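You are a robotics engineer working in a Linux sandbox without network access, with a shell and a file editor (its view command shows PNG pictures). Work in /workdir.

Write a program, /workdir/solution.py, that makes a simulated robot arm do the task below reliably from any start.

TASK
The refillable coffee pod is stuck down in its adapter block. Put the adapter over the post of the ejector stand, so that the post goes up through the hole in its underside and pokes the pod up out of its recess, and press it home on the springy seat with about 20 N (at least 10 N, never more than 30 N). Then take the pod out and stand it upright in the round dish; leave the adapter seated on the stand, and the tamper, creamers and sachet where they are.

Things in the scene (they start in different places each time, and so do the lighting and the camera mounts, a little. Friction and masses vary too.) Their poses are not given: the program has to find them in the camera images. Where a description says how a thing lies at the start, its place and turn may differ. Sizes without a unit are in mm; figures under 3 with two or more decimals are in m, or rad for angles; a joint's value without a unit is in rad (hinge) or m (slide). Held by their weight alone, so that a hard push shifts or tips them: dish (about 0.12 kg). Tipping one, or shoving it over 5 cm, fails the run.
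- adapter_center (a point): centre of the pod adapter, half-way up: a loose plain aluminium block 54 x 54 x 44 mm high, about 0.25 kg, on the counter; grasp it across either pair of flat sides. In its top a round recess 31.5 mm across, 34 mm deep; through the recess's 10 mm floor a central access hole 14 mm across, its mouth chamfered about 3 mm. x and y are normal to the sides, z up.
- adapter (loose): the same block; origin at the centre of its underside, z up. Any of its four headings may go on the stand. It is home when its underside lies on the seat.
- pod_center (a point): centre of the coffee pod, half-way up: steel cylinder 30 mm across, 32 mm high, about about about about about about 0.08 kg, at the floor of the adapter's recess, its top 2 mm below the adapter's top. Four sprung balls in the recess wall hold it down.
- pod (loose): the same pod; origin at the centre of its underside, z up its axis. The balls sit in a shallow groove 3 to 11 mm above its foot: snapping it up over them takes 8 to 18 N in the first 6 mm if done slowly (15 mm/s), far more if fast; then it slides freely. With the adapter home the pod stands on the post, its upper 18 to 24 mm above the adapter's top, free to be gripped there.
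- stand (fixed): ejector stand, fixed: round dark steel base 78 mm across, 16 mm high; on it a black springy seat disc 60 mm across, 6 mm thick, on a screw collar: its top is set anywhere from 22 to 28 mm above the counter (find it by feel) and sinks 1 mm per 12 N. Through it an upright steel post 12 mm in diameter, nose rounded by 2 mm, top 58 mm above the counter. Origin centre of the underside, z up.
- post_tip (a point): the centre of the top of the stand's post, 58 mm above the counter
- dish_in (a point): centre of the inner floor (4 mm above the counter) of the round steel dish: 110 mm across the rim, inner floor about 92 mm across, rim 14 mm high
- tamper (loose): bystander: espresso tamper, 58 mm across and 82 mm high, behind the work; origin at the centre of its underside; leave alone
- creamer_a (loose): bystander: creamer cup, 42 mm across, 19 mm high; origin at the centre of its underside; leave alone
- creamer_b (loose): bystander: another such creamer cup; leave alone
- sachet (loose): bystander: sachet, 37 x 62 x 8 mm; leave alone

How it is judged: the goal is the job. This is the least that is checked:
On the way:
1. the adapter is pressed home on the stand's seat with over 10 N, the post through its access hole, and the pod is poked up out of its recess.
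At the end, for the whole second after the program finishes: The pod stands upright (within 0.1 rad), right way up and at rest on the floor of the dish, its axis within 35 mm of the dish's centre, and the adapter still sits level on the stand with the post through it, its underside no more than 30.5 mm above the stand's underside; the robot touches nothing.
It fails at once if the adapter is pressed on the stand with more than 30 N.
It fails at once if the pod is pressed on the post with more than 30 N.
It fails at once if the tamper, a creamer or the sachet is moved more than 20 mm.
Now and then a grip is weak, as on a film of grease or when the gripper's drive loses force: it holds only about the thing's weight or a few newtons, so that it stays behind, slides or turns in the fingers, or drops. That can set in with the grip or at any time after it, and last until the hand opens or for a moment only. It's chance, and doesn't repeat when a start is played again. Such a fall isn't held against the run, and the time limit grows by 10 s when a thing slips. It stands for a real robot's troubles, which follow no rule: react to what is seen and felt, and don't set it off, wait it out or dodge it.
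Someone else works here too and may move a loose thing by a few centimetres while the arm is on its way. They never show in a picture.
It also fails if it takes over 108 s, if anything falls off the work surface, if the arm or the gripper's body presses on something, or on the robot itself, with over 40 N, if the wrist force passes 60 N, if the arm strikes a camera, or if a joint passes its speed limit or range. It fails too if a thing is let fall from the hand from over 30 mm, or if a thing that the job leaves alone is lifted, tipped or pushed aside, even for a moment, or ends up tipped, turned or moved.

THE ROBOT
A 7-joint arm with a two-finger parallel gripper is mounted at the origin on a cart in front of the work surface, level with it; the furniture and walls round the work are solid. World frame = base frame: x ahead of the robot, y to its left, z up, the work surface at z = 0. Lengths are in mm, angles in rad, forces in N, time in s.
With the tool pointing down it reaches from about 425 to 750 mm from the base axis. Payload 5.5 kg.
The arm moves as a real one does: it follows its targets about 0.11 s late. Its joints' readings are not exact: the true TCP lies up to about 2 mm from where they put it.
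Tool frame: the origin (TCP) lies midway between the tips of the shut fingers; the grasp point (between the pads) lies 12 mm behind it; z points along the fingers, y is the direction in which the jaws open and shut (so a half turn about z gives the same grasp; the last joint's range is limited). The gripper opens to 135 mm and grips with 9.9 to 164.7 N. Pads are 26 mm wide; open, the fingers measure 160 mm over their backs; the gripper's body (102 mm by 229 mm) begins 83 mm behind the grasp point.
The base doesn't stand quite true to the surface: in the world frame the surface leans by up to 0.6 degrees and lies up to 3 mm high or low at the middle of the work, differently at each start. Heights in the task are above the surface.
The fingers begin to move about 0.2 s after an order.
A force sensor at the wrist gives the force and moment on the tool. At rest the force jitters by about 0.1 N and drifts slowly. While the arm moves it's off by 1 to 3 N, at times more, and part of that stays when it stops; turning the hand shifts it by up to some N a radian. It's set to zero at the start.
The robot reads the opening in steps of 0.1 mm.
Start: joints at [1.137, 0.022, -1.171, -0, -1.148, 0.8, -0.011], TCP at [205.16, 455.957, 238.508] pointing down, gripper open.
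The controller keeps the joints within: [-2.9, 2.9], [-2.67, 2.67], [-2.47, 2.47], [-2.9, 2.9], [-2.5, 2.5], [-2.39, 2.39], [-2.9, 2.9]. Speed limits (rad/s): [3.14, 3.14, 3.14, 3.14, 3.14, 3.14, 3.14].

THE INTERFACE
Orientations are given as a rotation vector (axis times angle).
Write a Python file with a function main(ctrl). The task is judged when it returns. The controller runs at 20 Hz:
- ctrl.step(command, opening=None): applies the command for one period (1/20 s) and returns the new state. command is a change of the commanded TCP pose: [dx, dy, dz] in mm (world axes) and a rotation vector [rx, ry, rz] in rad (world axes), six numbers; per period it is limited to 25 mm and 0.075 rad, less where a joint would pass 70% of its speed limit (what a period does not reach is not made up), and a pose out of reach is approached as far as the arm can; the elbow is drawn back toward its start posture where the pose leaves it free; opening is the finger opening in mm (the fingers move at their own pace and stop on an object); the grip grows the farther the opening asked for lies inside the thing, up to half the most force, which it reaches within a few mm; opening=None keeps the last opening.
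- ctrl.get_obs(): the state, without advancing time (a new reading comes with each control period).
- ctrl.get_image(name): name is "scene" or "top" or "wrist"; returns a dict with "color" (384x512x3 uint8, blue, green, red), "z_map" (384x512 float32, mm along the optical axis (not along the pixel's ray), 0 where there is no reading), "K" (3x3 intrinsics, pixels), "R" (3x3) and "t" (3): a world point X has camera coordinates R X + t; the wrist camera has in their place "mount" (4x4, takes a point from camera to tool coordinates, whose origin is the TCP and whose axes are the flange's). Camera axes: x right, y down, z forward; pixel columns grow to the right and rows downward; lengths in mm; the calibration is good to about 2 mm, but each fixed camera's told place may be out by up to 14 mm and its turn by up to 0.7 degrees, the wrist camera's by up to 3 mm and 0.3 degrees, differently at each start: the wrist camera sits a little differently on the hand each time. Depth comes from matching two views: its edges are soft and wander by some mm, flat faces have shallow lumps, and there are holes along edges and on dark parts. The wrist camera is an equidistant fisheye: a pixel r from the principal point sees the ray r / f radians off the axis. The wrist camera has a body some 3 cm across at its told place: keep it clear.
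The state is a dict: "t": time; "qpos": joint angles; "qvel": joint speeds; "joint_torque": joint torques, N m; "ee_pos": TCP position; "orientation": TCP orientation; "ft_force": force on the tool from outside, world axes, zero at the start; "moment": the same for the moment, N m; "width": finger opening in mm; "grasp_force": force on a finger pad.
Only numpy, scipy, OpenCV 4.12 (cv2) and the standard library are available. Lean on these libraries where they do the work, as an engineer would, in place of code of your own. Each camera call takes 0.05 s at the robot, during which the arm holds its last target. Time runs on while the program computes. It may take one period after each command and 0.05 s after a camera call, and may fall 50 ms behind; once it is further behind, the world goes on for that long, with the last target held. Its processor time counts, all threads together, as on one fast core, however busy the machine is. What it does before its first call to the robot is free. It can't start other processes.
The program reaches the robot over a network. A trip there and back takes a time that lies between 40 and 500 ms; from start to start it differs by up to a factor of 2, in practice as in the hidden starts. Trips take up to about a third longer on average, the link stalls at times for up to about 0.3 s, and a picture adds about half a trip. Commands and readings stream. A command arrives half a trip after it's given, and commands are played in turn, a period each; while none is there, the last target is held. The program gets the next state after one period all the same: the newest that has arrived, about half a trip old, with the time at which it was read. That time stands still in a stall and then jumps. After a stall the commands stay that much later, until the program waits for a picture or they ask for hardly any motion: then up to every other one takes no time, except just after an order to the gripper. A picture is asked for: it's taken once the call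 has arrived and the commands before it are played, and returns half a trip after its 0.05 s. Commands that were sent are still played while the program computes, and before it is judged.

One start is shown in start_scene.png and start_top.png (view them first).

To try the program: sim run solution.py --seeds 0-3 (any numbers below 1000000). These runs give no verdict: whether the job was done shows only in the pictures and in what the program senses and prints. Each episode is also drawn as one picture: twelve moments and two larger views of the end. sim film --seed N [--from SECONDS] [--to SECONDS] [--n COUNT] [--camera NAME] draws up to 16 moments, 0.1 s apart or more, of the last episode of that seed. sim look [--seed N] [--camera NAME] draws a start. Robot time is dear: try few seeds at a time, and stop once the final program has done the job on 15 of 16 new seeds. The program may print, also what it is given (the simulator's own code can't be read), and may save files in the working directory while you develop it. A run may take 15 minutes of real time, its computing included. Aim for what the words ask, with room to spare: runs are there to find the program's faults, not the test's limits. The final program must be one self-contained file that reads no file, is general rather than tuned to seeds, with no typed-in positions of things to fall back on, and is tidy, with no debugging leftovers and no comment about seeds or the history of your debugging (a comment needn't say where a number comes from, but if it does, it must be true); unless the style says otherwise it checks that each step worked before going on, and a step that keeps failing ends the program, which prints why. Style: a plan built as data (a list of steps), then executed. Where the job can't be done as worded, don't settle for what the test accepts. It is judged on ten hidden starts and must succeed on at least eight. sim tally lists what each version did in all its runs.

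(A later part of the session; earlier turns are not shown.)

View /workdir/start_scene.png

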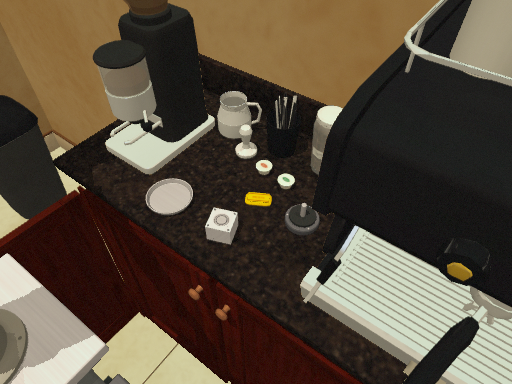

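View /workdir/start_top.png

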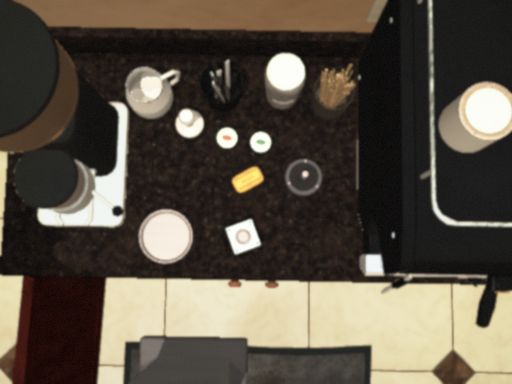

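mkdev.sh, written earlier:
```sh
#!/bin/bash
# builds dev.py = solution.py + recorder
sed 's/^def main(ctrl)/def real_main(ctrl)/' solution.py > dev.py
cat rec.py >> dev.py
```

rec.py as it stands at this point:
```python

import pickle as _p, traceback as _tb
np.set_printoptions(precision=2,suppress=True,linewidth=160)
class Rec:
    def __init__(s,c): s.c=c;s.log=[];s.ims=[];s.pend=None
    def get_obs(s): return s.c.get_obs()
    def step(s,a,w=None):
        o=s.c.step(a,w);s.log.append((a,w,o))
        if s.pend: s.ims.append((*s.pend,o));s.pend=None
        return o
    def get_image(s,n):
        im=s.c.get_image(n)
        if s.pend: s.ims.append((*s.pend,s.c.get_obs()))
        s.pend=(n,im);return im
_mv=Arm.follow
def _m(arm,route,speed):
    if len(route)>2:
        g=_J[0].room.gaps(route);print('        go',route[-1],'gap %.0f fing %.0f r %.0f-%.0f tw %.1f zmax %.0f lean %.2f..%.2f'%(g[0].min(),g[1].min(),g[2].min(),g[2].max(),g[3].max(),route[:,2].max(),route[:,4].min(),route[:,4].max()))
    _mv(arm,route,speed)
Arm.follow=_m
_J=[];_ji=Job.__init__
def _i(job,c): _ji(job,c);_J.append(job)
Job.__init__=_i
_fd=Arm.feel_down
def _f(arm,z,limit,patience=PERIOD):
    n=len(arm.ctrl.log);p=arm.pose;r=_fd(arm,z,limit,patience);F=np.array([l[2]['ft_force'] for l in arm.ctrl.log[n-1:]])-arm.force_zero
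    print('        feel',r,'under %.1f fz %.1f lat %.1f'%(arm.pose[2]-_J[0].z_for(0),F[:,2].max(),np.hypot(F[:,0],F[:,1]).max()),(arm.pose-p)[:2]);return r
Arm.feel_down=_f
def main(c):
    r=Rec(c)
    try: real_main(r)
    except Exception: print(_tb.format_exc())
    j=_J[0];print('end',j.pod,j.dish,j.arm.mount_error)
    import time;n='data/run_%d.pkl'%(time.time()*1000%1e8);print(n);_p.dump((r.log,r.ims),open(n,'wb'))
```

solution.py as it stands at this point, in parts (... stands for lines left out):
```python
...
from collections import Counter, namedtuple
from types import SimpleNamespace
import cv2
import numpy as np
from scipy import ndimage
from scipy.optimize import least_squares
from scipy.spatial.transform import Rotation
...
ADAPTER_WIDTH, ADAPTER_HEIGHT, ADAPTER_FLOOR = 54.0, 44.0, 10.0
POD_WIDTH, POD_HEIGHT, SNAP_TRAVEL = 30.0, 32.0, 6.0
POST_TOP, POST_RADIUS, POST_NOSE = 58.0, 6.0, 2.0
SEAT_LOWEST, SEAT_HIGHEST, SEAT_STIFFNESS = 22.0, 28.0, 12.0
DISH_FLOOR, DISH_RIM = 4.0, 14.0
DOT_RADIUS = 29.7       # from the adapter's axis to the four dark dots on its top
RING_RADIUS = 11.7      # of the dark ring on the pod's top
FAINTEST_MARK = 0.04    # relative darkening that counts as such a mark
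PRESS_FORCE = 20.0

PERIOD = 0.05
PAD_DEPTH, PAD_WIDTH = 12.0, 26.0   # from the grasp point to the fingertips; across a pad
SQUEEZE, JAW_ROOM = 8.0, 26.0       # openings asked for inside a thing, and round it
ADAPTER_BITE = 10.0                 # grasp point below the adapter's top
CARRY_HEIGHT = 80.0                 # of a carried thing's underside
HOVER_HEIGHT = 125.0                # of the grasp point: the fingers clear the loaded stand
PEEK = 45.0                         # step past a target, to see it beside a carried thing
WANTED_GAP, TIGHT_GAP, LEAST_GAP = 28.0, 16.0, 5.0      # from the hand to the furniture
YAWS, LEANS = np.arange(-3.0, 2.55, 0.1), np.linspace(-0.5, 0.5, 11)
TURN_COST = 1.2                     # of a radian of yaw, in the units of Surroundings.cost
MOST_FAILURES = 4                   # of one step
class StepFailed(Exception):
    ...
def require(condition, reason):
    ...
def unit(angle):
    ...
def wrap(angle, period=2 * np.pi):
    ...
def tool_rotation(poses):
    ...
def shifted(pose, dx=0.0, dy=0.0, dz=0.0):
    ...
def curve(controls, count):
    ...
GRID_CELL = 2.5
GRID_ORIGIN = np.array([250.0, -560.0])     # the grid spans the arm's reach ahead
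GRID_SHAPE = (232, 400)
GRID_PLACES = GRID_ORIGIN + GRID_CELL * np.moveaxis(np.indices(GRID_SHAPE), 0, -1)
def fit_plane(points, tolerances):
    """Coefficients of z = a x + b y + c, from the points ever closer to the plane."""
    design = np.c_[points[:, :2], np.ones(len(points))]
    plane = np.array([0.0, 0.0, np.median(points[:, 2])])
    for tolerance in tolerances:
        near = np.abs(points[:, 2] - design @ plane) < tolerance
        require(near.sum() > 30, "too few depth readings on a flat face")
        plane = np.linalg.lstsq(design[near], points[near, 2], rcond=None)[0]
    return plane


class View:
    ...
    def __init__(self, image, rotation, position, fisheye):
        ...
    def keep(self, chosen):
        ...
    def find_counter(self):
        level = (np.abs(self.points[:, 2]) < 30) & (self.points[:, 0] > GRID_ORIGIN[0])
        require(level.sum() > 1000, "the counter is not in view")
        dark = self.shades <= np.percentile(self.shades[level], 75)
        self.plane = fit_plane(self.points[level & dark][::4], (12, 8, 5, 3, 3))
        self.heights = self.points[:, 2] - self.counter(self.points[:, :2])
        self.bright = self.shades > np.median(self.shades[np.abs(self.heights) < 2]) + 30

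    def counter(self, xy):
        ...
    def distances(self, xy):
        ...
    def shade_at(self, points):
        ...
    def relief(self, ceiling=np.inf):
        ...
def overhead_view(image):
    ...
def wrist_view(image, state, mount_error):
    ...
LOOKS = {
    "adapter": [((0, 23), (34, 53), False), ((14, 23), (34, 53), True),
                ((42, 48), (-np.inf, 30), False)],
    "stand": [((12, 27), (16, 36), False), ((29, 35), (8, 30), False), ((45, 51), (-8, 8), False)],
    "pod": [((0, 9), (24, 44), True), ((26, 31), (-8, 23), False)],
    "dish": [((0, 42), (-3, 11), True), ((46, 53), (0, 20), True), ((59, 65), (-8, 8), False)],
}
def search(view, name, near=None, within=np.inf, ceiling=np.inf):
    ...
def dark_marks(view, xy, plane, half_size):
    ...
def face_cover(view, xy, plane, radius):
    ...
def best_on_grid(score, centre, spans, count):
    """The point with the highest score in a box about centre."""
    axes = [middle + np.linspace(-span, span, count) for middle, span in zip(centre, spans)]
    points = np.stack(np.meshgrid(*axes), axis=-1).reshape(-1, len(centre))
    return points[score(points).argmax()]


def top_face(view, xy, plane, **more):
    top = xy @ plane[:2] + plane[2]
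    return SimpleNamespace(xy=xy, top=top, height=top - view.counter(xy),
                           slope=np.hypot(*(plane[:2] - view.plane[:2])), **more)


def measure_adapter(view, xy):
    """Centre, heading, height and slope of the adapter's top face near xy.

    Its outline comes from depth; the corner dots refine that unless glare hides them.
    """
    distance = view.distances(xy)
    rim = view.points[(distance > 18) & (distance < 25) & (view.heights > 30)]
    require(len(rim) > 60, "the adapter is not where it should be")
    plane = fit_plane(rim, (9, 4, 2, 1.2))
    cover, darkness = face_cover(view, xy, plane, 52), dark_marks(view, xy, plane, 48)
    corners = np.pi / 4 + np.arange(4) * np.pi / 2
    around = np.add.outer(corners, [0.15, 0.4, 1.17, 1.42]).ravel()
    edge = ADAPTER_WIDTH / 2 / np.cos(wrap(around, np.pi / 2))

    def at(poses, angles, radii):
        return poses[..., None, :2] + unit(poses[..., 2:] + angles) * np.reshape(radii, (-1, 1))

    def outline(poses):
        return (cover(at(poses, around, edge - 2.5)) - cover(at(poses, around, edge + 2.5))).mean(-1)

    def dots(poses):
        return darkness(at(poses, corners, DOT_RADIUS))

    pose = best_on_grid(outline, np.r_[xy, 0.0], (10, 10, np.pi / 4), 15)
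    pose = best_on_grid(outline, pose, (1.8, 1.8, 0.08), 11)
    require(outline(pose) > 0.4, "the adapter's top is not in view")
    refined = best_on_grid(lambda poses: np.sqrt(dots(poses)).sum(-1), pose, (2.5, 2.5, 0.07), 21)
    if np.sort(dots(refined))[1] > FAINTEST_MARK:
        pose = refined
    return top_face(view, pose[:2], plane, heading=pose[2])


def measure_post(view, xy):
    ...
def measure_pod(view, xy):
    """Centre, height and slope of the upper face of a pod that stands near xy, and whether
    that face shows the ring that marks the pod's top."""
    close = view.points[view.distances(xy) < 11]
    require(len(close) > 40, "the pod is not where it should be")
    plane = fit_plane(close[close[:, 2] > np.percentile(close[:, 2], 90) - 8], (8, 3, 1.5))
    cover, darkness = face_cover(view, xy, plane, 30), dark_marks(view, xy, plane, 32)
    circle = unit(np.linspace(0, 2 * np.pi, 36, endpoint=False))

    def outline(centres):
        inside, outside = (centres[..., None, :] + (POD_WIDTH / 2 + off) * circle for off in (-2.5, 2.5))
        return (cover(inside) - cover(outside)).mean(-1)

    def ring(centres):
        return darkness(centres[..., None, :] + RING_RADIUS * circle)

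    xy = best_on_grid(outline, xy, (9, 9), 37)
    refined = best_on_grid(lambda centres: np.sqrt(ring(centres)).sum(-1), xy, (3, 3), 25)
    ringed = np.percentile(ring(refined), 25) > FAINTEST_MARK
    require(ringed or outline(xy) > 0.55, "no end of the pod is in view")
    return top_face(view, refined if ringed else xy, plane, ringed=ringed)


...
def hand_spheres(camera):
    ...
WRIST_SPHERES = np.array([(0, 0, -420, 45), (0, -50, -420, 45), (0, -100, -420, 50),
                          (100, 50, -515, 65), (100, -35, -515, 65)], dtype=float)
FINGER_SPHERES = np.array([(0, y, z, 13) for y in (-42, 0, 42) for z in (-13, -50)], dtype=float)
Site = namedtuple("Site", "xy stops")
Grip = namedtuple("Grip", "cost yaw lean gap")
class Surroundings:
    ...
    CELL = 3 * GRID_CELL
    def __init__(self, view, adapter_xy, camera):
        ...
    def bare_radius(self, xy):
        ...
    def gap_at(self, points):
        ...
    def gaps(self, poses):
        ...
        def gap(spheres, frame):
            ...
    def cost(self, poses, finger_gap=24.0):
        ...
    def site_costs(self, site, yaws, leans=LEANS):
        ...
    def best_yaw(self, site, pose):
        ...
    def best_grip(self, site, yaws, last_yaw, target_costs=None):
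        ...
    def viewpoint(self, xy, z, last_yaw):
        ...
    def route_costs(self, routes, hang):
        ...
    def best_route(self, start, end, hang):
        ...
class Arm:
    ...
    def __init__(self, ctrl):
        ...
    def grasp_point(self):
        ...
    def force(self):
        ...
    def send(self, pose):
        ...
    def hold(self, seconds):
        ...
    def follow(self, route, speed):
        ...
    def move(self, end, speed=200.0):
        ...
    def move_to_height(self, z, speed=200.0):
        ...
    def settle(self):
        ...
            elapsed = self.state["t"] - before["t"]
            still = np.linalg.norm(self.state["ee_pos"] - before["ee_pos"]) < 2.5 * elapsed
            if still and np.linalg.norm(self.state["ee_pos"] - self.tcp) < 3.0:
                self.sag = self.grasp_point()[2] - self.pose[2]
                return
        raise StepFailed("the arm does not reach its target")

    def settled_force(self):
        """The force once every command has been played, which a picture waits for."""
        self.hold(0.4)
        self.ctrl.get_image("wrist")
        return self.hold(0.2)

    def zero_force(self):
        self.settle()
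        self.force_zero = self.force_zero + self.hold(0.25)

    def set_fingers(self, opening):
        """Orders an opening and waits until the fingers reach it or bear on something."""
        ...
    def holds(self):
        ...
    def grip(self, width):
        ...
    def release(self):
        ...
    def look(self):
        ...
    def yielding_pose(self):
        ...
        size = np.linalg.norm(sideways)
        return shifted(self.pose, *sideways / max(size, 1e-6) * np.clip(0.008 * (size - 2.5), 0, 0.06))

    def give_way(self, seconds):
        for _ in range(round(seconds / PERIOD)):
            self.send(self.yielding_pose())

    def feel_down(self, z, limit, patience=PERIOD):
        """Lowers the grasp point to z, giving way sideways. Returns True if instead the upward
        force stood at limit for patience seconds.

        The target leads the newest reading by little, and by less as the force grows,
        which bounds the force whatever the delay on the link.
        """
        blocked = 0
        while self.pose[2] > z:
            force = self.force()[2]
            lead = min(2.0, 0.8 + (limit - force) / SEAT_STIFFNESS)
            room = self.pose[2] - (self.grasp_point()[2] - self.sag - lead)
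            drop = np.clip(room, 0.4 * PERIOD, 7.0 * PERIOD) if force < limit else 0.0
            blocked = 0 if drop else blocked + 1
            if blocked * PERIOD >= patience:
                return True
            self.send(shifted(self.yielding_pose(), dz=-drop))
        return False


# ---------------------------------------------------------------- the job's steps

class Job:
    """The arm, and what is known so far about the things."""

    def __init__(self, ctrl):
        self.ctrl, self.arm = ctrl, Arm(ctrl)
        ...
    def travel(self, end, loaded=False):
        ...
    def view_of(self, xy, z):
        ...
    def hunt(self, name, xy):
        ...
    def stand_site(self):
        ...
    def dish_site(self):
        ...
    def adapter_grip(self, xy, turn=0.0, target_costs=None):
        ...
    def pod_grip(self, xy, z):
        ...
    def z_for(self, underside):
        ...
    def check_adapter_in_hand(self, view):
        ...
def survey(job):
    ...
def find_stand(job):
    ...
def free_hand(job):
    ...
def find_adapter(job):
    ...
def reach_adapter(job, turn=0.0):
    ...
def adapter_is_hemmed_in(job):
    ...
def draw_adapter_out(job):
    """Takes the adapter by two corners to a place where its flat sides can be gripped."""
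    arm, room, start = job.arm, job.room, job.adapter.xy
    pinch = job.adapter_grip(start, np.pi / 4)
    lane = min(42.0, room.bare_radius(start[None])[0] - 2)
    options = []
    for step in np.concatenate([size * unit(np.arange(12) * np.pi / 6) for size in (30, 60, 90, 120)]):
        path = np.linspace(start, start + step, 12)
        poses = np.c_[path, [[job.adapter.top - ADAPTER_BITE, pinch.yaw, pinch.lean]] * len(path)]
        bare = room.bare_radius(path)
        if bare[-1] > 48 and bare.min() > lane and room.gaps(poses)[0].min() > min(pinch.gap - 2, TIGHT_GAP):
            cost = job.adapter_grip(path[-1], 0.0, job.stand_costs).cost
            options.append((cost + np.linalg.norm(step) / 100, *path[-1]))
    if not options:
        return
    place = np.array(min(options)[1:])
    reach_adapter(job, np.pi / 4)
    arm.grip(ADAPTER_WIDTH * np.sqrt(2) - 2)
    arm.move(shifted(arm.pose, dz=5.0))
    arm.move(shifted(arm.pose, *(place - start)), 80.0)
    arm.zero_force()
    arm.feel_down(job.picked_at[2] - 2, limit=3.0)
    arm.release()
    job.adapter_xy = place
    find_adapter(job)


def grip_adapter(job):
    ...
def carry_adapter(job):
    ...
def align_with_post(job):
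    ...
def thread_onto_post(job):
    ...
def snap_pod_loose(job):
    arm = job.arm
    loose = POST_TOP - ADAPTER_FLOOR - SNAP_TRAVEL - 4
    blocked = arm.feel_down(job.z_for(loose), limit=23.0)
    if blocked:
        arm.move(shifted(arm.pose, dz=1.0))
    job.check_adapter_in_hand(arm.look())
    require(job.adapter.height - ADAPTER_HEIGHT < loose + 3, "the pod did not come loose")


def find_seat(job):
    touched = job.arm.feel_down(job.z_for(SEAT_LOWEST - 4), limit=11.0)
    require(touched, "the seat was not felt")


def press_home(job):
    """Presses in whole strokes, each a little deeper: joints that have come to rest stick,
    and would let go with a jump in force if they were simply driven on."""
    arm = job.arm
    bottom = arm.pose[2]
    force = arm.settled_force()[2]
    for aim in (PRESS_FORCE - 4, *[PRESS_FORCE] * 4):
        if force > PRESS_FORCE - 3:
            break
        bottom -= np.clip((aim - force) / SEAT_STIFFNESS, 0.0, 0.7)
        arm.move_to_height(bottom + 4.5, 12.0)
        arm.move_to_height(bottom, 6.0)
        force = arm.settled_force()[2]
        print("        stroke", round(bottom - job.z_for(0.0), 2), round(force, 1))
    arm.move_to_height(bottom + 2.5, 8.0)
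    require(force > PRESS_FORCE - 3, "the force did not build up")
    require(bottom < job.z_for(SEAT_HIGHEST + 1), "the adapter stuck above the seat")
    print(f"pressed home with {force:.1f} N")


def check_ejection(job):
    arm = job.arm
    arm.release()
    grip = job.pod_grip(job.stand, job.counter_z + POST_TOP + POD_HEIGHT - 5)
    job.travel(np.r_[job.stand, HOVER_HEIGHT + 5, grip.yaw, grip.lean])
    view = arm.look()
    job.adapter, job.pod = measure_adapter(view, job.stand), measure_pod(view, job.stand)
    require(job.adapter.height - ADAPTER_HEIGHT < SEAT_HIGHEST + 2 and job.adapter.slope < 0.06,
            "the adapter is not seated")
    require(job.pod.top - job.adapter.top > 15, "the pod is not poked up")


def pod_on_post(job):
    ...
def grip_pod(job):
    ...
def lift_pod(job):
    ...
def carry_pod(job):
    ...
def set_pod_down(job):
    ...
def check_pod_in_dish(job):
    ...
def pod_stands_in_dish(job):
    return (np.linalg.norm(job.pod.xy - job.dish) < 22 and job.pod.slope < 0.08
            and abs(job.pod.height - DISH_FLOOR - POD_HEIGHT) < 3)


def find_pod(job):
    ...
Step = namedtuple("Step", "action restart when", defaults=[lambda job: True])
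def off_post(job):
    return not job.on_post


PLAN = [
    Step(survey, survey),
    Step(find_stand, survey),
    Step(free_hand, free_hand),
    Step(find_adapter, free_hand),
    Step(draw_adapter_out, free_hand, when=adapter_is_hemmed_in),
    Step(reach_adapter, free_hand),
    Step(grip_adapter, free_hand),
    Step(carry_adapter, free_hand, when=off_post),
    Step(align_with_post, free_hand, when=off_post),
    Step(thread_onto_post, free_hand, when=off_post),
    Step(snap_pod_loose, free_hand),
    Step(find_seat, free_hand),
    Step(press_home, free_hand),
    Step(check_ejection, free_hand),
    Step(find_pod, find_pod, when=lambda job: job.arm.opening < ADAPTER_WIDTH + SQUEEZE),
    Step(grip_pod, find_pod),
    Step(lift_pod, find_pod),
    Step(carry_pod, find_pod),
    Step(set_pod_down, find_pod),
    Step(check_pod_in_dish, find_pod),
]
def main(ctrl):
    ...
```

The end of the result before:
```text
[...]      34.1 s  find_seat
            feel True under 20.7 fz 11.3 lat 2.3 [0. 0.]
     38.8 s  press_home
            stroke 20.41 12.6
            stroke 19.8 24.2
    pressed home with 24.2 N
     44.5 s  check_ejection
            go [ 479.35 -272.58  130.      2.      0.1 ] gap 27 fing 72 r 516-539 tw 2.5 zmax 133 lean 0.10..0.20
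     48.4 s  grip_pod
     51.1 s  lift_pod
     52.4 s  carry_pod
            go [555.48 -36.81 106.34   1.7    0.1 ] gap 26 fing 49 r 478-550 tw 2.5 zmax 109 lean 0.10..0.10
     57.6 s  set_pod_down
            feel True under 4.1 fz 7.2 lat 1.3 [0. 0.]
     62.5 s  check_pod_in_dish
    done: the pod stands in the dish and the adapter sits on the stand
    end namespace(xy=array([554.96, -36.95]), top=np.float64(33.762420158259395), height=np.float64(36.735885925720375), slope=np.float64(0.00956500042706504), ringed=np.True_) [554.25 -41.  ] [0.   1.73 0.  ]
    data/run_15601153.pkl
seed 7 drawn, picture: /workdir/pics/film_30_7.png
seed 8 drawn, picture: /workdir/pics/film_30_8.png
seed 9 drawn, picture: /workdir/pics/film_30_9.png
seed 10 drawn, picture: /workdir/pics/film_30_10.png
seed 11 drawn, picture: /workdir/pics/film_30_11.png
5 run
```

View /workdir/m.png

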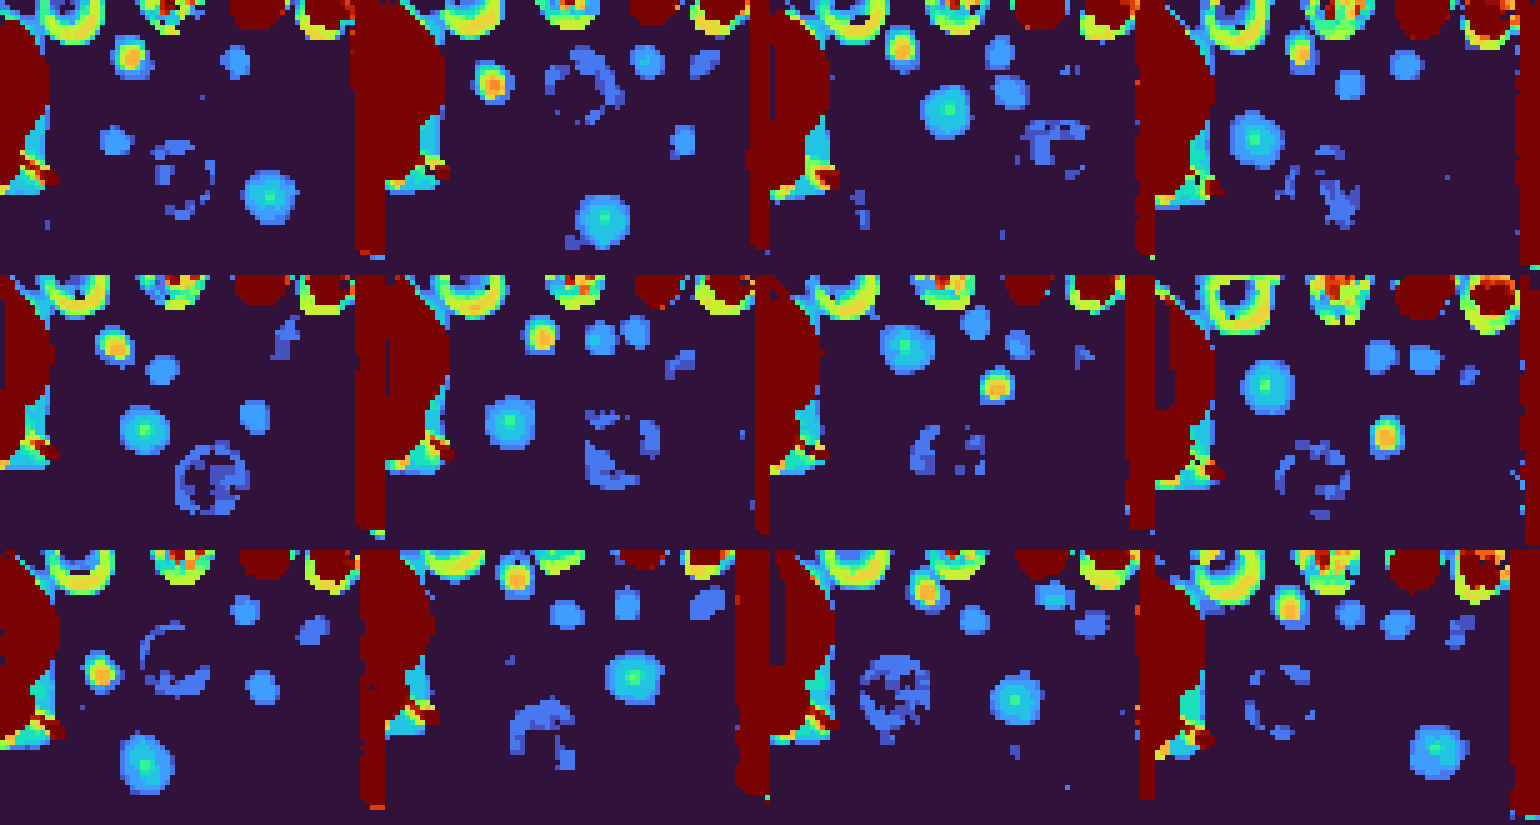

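```bash
cd /workdir; cat > t8.py <<'E'
from solution import *
import pickle
np.set_printoptions(precision=2,suppress=True,linewidth=180)
P=[]
for f,t0 in [('15543847',26),('15601153',35),('15419654',41.5)]:
    log,ims=pickle.load(open(f'data/run_{f}.pkl','rb'))
    t=np.array([l[2]['t'] for l in log]);c=np.cumsum([l[0][2] for l in log]);z=np.array([l[2]['ee_pos'][2] for l in log]);F=np.array([l[2]['ft_force'] for l in log]);Q=np.array([l[2]['qpos'] for l in log])
    k=(t>t0)&(t<t0+15);i=np.argmax(k);im=np.full((500,1800,3),255,'u1')
    def pl(v,col):cv2.polylines(im,[np.c_[(t[k]-t0)*120,480-v[k]*10].astype('i4')],False,col)
    j=i+90
    for y in range(0,50,5):cv2.line(im,(0,480-y*10),(1800,480-y*10),(220,220,220))
    pl(F[:,2]-F[i,2],(0,0,255));m=c[k][:120].min();pl((c-m)*5+15,(255,0,0));pl((z-z[i]+c[i]-m)*5+15,(0,150,0))
    for a,col in((1,(0,0,0)),(2,(255,0,255)),(4,(200,200,0))):pl((Q[:,a]-Q[j,a])*2000+30,col)
    P.append(im)
cv2.imwrite('m.png',np.vstack(P))
log,ims=pickle.load(open(f'data/run_15543847.pkl','rb'))
for n,im,o in ims:
    if 60<o['t']<61:
        v=wrist_view(im,o,np.zeros(3));x=search(v,'pod',np.array([447,-116]),50);print(x,search(v,'dish',ceiling=22));a=measure_pod(v,x);print(a,measure_pod(v,a.xy))
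E
python3 t8.py
```

View /workdir/m.png

```text
[ 445.   -118.12] [ 445. -115.]
namespace(xy=array([ 445.5 , -116.12]), top=np.float64(39.06013647990952), height=np.float64(36.779076960785254), slope=np.float64(0.03513826510499815), ringed=np.True_) namespace(xy=array([ 445.5 , -116.12]), top=np.float64(39.09278735094746), height=np.float64(36.8117278318232), slope=np.float64(0.028722863257920384), ringed=np.True_)
```

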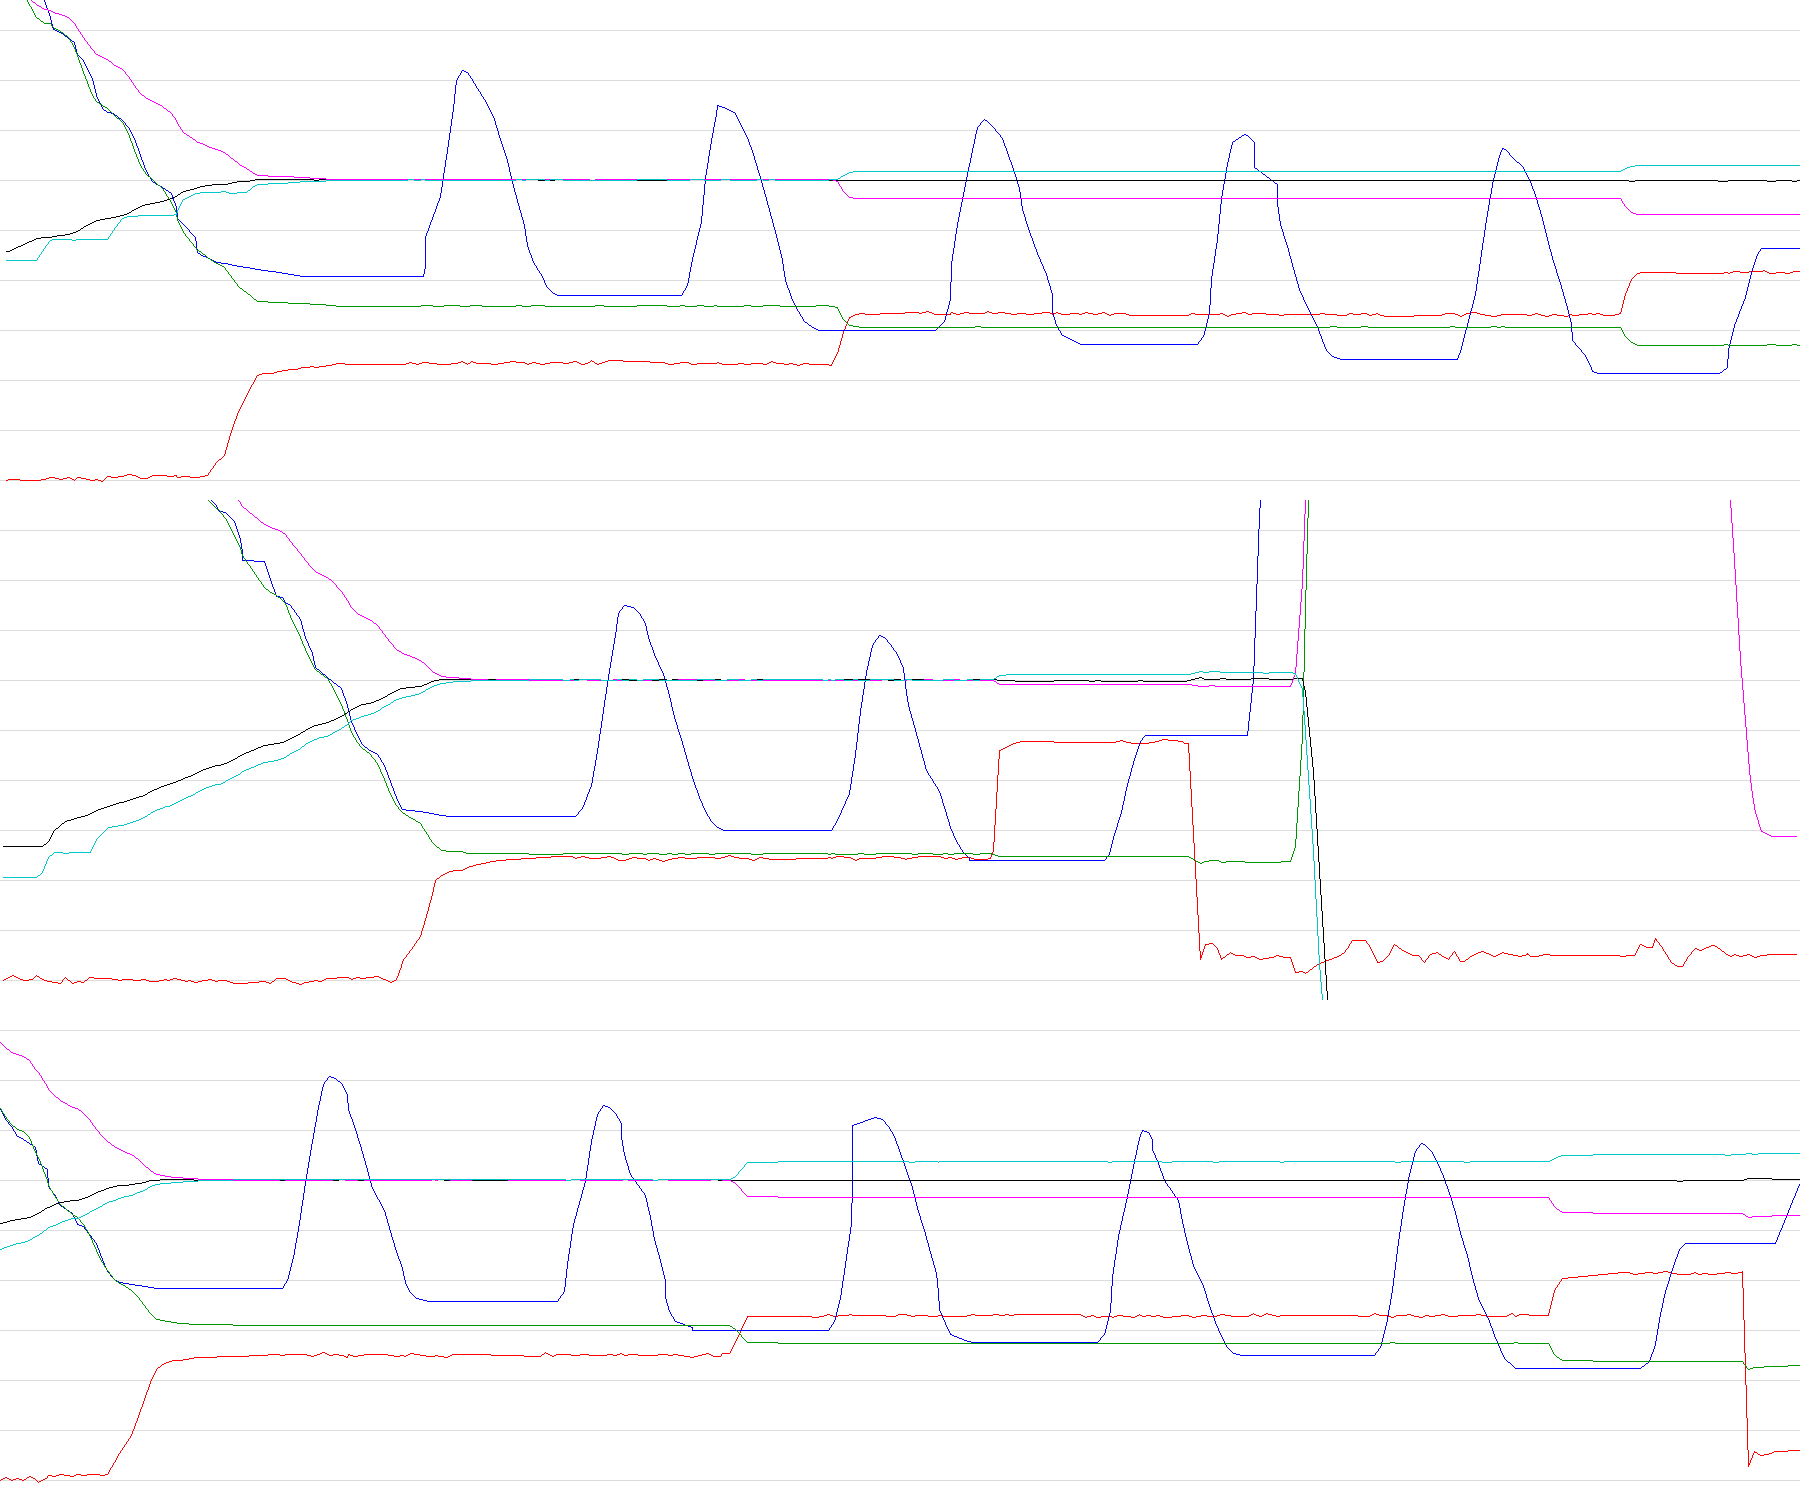

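```bash
cd /workdir; python3 - <<'E'
s=open('solution.py').read()
def between(a,b,new):
    global s
    i=s.index(a);j=s.index(b,i);s=s[:i]+new+s[j:]
between('def find_seat(','def check_ejection','''def press_home(job):
    """Finds the seat and presses on it in one descent: joints that have come to rest stick,
    and let go with a jump of some 10 N when they are driven on."""
    arm = job.arm
    arm.feel_down(job.z_for(SEAT_LOWEST - 6), limit=PRESS_FORCE - 2, lead=1.6, enough=FIRM_FORCE)
    force = arm.hold(1.0)[2]
    require(force > FIRM_FORCE - 1, "the force did not build up")
    require(arm.pose[2] < job.z_for(SEAT_HIGHEST + 1), "the adapter stuck above the seat")
    print(f"pressed home with {force:.1f} N")


''')
s=s.replace('    Step(find_seat, free_hand),\n','')
s=s.replace('PRESS_FORCE = 20.0\n','PRESS_FORCE, FIRM_FORCE = 20.0, 14.0    # aimed at, and the least that will do\n')
between('    def settled_force(','    def zero_force','')
between('    def feel_down(','# ---------------------------------------------------------------- the job','''    def feel_down(self, z, limit, lead=2.0, patience=PERIOD, enough=np.inf):
        """Lowers the grasp point, giving way sideways. Returns False on reaching z, and True
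        if the upward force stands at limit for patience seconds, or stops rising above enough.

        But for a slow creep, the target is at most lead ahead of the newest reading, and less
        as the force grows. That bounds the force whatever the delay on the link.
        """
        blocked = 0
        risen_to, risen_at = -np.inf, self.pose[2]
        while self.pose[2] > z:
            force = self.force()[2]
            if force > risen_to + 0.7:
                risen_to, risen_at = force, self.pose[2]
            blocked = blocked + 1 if force >= limit else 0
            if blocked * PERIOD >= patience or (force > enough and risen_at - self.pose[2] > 0.35):
                return True
            ahead = self.grasp_point()[2] - self.sag - self.pose[2]
            room = min(lead, 0.8 + (limit - force) / SEAT_STIFFNESS) - ahead
            drop = 0.0 if blocked else np.clip(room, CREEP_SPEED * PERIOD, FEEL_SPEED * PERIOD)
            self.send(shifted(self.yielding_pose(), dz=-drop))
        return False


''')
s=s.replace('PERIOD = 0.05\n','PERIOD = 0.05\nCREEP_SPEED, FEEL_SPEED = 0.4, 7.0  # slowest and fastest descent toward a contact\n')
s=s.replace('''    blocked = arm.feel_down(job.z_for(loose), limit=23.0)
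    if blocked:
        arm.move(shifted(arm.pose, dz=1.0))
''','''    arm.feel_down(job.z_for(loose), limit=22.0)
''')
s=s.replace('shifted(arm.pose, dz=5.0)','shifted(arm.pose, dz=8.0)')
between('def top_face(','def measure_adapter','''def top_face(view, xy, plane, radii, **more):
    """Describes a face centred at xy, its plane fitted again to the ring between the radii."""
    distance = view.distances(xy)
    face = view.points[(distance >= radii[0]) & (distance < radii[1])]
    face = face[np.abs(face[:, 2] - face[:, :2] @ plane[:2] - plane[2]) < 4]
    plane = fit_plane(face, (8, 2, 1.2))
    top = xy @ plane[:2] + plane[2]
    return SimpleNamespace(xy=xy, top=top, height=top - view.counter(xy),
                           slope=np.hypot(*(plane[:2] - view.plane[:2])), **more)


''')
s=s.replace('top_face(view, pose[:2], plane, heading','top_face(view, pose[:2], plane, (18, 25), heading').replace('plane, ringed=ringed','plane, (0, 11), ringed=ringed')
s=s.replace('job.pod.slope < 0.08','job.pod.slope < 0.12')
s=s.replace('''    require(level.sum()''','''    require(level.sum()''')
s=s.replace('''    design = np.c_[points[:, :2], np.ones(len(points))]
''','''    require(len(points) > 30, "too few depth readings on a flat face")
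    design = np.c_[points[:, :2], np.ones(len(points))]
''')
open('solution.py','w').write(s)
r=open('rec.py').read()
r=r.replace('def _f(arm,z,limit,patience=PERIOD):','def _f(arm,z,**k):').replace('_fd(arm,z,limit,patience)','_fd(arm,z,**k)')
open('rec.py','w').write(r)
E
./mkdev.sh; sim run dev.py --seeds 10-19 > o.txt; grep -v "  go \| s  " o.txt | cut -c1-200
```

```text
seed 10: ran (52.51 s, 0.53 s of it while the program computed)
  peaks (forces smoothed over 0.04 s; joint_speed as a share of its limit): {'wrist_N': 17.45, 'joint_speed': 0.43}
  printed:
            feel False under 51.0 fz 0.9 lat 0.9 [0. 0.]
            feel False under 37.8 fz 12.3 lat 1.6 [0. 0.]
            feel True under 20.8 fz 18.2 lat 4.1 [-0.18  0.05]
    pressed home with 19.0 N
            feel True under 4.1 fz 3.3 lat 0.8 [0. 0.]
    done: the pod stands in the dish and the adapter sits on the stand
    end namespace(xy=array([554.22, -19.24]), top=np.float64(38.85036847105874), height=np.float64(36.94315000023234), slope=np.float64(0.02381161058216453), ringed=np.True_) [549.5 -22.5] [ 0.   -1.1
    data/run_15767253.pkl
seed 11: ran (50.17 s, 0.68 s of it while the program computed)
  peaks (forces smoothed over 0.04 s; joint_speed as a share of its limit): {'wrist_N': 19.05, 'joint_speed': 0.48}
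  printed:
            feel False under 50.9 fz 0.3 lat 0.9 [0. 0.]
            feel False under 37.9 fz 11.9 lat 2.4 [0. 0.]
            feel True under 20.1 fz 18.3 lat 5.0 [-0.08  0.05]
    pressed home with 21.3 N
            feel True under 4.3 fz 3.5 lat 1.1 [0. 0.]
    done: the pod stands in the dish and the adapter sits on the stand
    end namespace(xy=array([555.23, -37.25]), top=np.float64(33.806125810309936), height=np.float64(36.78320265602412), slope=np.float64(0.01305190140658395), ringed=np.True_) [555.28 -40.83] [0.   1.
    data/run_15763481.pkl
seed 12: ran (50.46 s, 0.45 s of it while the program computed)
  peaks (forces smoothed over 0.04 s; joint_speed as a share of its limit): {'wrist_N': 16.73, 'joint_speed': 0.28}
  printed:
            feel False under 50.8 fz 1.0 lat 0.9 [0. 0.]
            feel False under 37.9 fz 14.5 lat 6.8 [-0.44  0.34]
            feel True under 22.4 fz 18.2 lat 4.2 [-0.05 -0.  ]
    pressed home with 19.3 N
            feel True under 3.5 fz 2.9 lat 0.9 [0. 0.]
    done: the pod stands in the dish and the adapter sits on the stand
    end namespace(xy=array([ 481.  , -332.22]), top=np.float64(43.01584504263632), height=np.float64(36.5680530417311), slope=np.float64(0.017957222036181972), ringed=np.True_) [ 481.88 -333.54] [0.  
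    data/run_15769621.pkl
seed 13: ran (47.51 s, 0.7 s of it while the program computed)
  peaks (forces smoothed over 0.04 s; joint_speed as a share of its limit): {'wrist_N': 24.34, 'joint_speed': 0.45}; upsets: ['dish was moved 32 mm at 3.1 s']
  printed:
            feel False under 50.7 fz 1.0 lat 0.8 [0. 0.]
            feel False under 38.0 fz 11.8 lat 1.7 [0. 0.]
            feel True under 20.2 fz 19.1 lat 4.0 [-0.01  0.01]
    pressed home with 26.6 N
            feel True under 3.7 fz 4.3 lat 1.0 [0. 0.]
    done: the pod stands in the dish and the adapter sits on the stand
    end namespace(xy=array([ 440.8 , -117.18]), top=np.float64(41.29222949968445), height=np.float64(36.74038374169752), slope=np.float64(0.006586558317531856), ringed=np.True_) [ 440.  -117.5] [0.   
    data/run_15765026.pkl
seed 14: ran (56.15 s, 0.48 s of it while the program computed)
  peaks (forces smoothed over 0.04 s; joint_speed as a share of its limit): {'wrist_N': 16.33, 'joint_speed': 0.31}
  printed:
    carry_adapter failed: the adapter fell from the fingers
            feel False under 50.9 fz 0.4 lat 0.7 [0. 0.]
            feel False under 37.9 fz 13.0 lat 2.8 [-0.  0.]
            feel True under 24.3 fz 18.1 lat 3.8 [-0.19  0.1 ]
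    pressed home with 18.9 N
            feel True under 3.9 fz 3.5 lat 1.2 [0. 0.]
    done: the pod stands in the dish and the adapter sits on the stand
    end namespace(xy=array([ 568.26, -139.24]), top=np.float64(39.18401909195124), height=np.float64(36.503785434550316), slope=np.float64(0.0068008246800714), ringed=np.True_) [ 566.54 -140.96] [0.  
    data/run_15855002.pkl
seed 15: ran (45.6 s, 0.5 s of it while the program computed)
  peaks (forces smoothed over 0.04 s; joint_speed as a share of its limit): {'wrist_N': 18.01, 'joint_speed': 0.31}
  printed:
            feel False under 50.9 fz 0.5 lat 0.9 [0. 0.]
            feel False under 37.7 fz 13.4 lat 1.7 [0. 0.]
            feel True under 20.1 fz 18.1 lat 3.9 [-0.05  0.02]
    pressed home with 19.4 N
            feel True under 3.9 fz 3.6 lat 1.0 [0. 0.]
    done: the pod stands in the dish and the adapter sits on the stand
    end namespace(xy=array([ 558.24, -127.91]), top=np.float64(37.87087499432288), height=np.float64(36.86985669366068), slope=np.float64(0.011626776659903953), ringed=np.True_) [ 555.83 -129.72] [ 0.
    data/run_15839135.pkl
seed 16: ran (63.9 s, 0.79 s of it while the program computed)
  peaks (forces smoothed over 0.04 s; joint_speed as a share of its limit): {'wrist_N': 15.69, 'joint_speed': 0.41}; upsets: ['dish was moved 20 mm at 6.6 s']
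  printed:
            feel False under 50.9 fz 0.6 lat 2.3 [0. 0.]
            feel False under 37.7 fz 11.3 lat 3.7 [ 0.04 -0.02]
            feel True under 23.6 fz 18.0 lat 4.3 [-0.23 -0.09]
    pressed home with 19.2 N
    lift_pod failed: the pod stayed behind
            feel True under 4.7 fz 3.3 lat 1.2 [0. 0.]
    done: the pod stands in the dish and the adapter sits on the stand
    end namespace(xy=array([ 518.17, -292.62]), top=np.float64(41.76674372026385), height=np.float64(36.65866073970064), slope=np.float64(0.015099661110715236), ringed=np.True_) [ 517.08 -292.71] [0. 
    data/run_15873651.pkl
seed 17: ran (61.21 s, 0.5 s of it while the program computed)
  peaks (forces smoothed over 0.04 s; joint_speed as a share of its limit): {'wrist_N': 15.82, 'joint_speed': 0.39}
  printed:
    carry_adapter failed: the adapter fell from the fingers
            feel False under 50.8 fz 0.8 lat 0.9 [0. 0.]
            feel False under 37.8 fz 13.1 lat 0.8 [0. 0.]
            feel True under 24.5 fz 18.1 lat 2.6 [-0.  0.]
    pressed home with 18.3 N
            feel True under 3.6 fz 6.2 lat 0.9 [0. 0.]
    done: the pod stands in the dish and the adapter sits on the stand
    end namespace(xy=array([ 487.27, -121.69]), top=np.float64(41.958384250104714), height=np.float64(36.56288994037016), slope=np.float64(0.005354193141603553), ringed=np.True_) [ 487. -125.] [0.   0
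    data/run_15870855.pkl
seed 18: ran (52.45 s, 0.55 s of it while the program computed)
  peaks (forces smoothed over 0.04 s; joint_speed as a share of its limit): {'wrist_N': 15.35, 'joint_speed': 0.37}; upsets: ['dish was moved 35 mm at 8.1 s']
  printed:
            feel False under 50.8 fz 0.6 lat 1.1 [0. 0.]
            feel False under 37.8 fz 12.4 lat 2.2 [0. 0.]
            feel True under 24.0 fz 18.1 lat 3.6 [-0.12  0.05]
    pressed home with 18.9 N
            feel True under 3.5 fz 2.7 lat 0.6 [0. 0.]
    done: the pod stands in the dish and the adapter sits on the stand
    end namespace(xy=array([ 486.71, -299.32]), top=np.float64(42.22559021404283), height=np.float64(36.57876907128686), slope=np.float64(0.020138021475135683), ringed=np.True_) [ 485.5 -297.5] [0.   
    data/run_15915766.pkl
seed 19: ran (66.43 s, 0.81 s of it while the program computed)
  peaks (forces smoothed over 0.04 s; joint_speed as a share of its limit): {'wrist_N': 18.86, 'joint_speed': 0.47}
  printed:
            feel True under -3.9 fz 6.8 lat 1.5 [0. 0.]
            feel False under 51.0 fz 0.6 lat 0.9 [0. 0.]
            feel False under 37.9 fz 13.2 lat 1.3 [0. 0.]
            feel True under 20.3 fz 18.9 lat 3.8 [-0. -0.]
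    pressed home with 21.6 N
            feel True under 3.9 fz 2.8 lat 1.2 [0. 0.]
    done: the pod stands in the dish and the adapter sits on the stand
    end namespace(xy=array([ 583.74, -144.75]), top=np.float64(38.49373093494083), height=np.float64(36.92315262478918), slope=np.float64(0.013899807160013156), ringed=np.True_) [ 580.45 -142.95] [ 0.
    data/run_15957419.pkl
seed 10 drawn, picture: /workdir/pics/film_40_10.png
seed 11 drawn, picture: /workdir/pics/film_40_11.png
seed 12 drawn, picture: /workdir/pics/film_40_12.png
seed 13 drawn, picture: /workdir/pics/film_40_13.png
seed 14 drawn, picture: /workdir/pics/film_40_14.png
seed 15 drawn, picture: /workdir/pics/film_40_15.png
seed 16 drawn, picture: /workdir/pics/film_40_16.png
seed 17 drawn, picture: /workdir/pics/film_40_17.png
seed 18 drawn, picture: /workdir/pics/film_40_18.png
seed 19 drawn, picture: /workdir/pics/film_40_19.png
10 run
```

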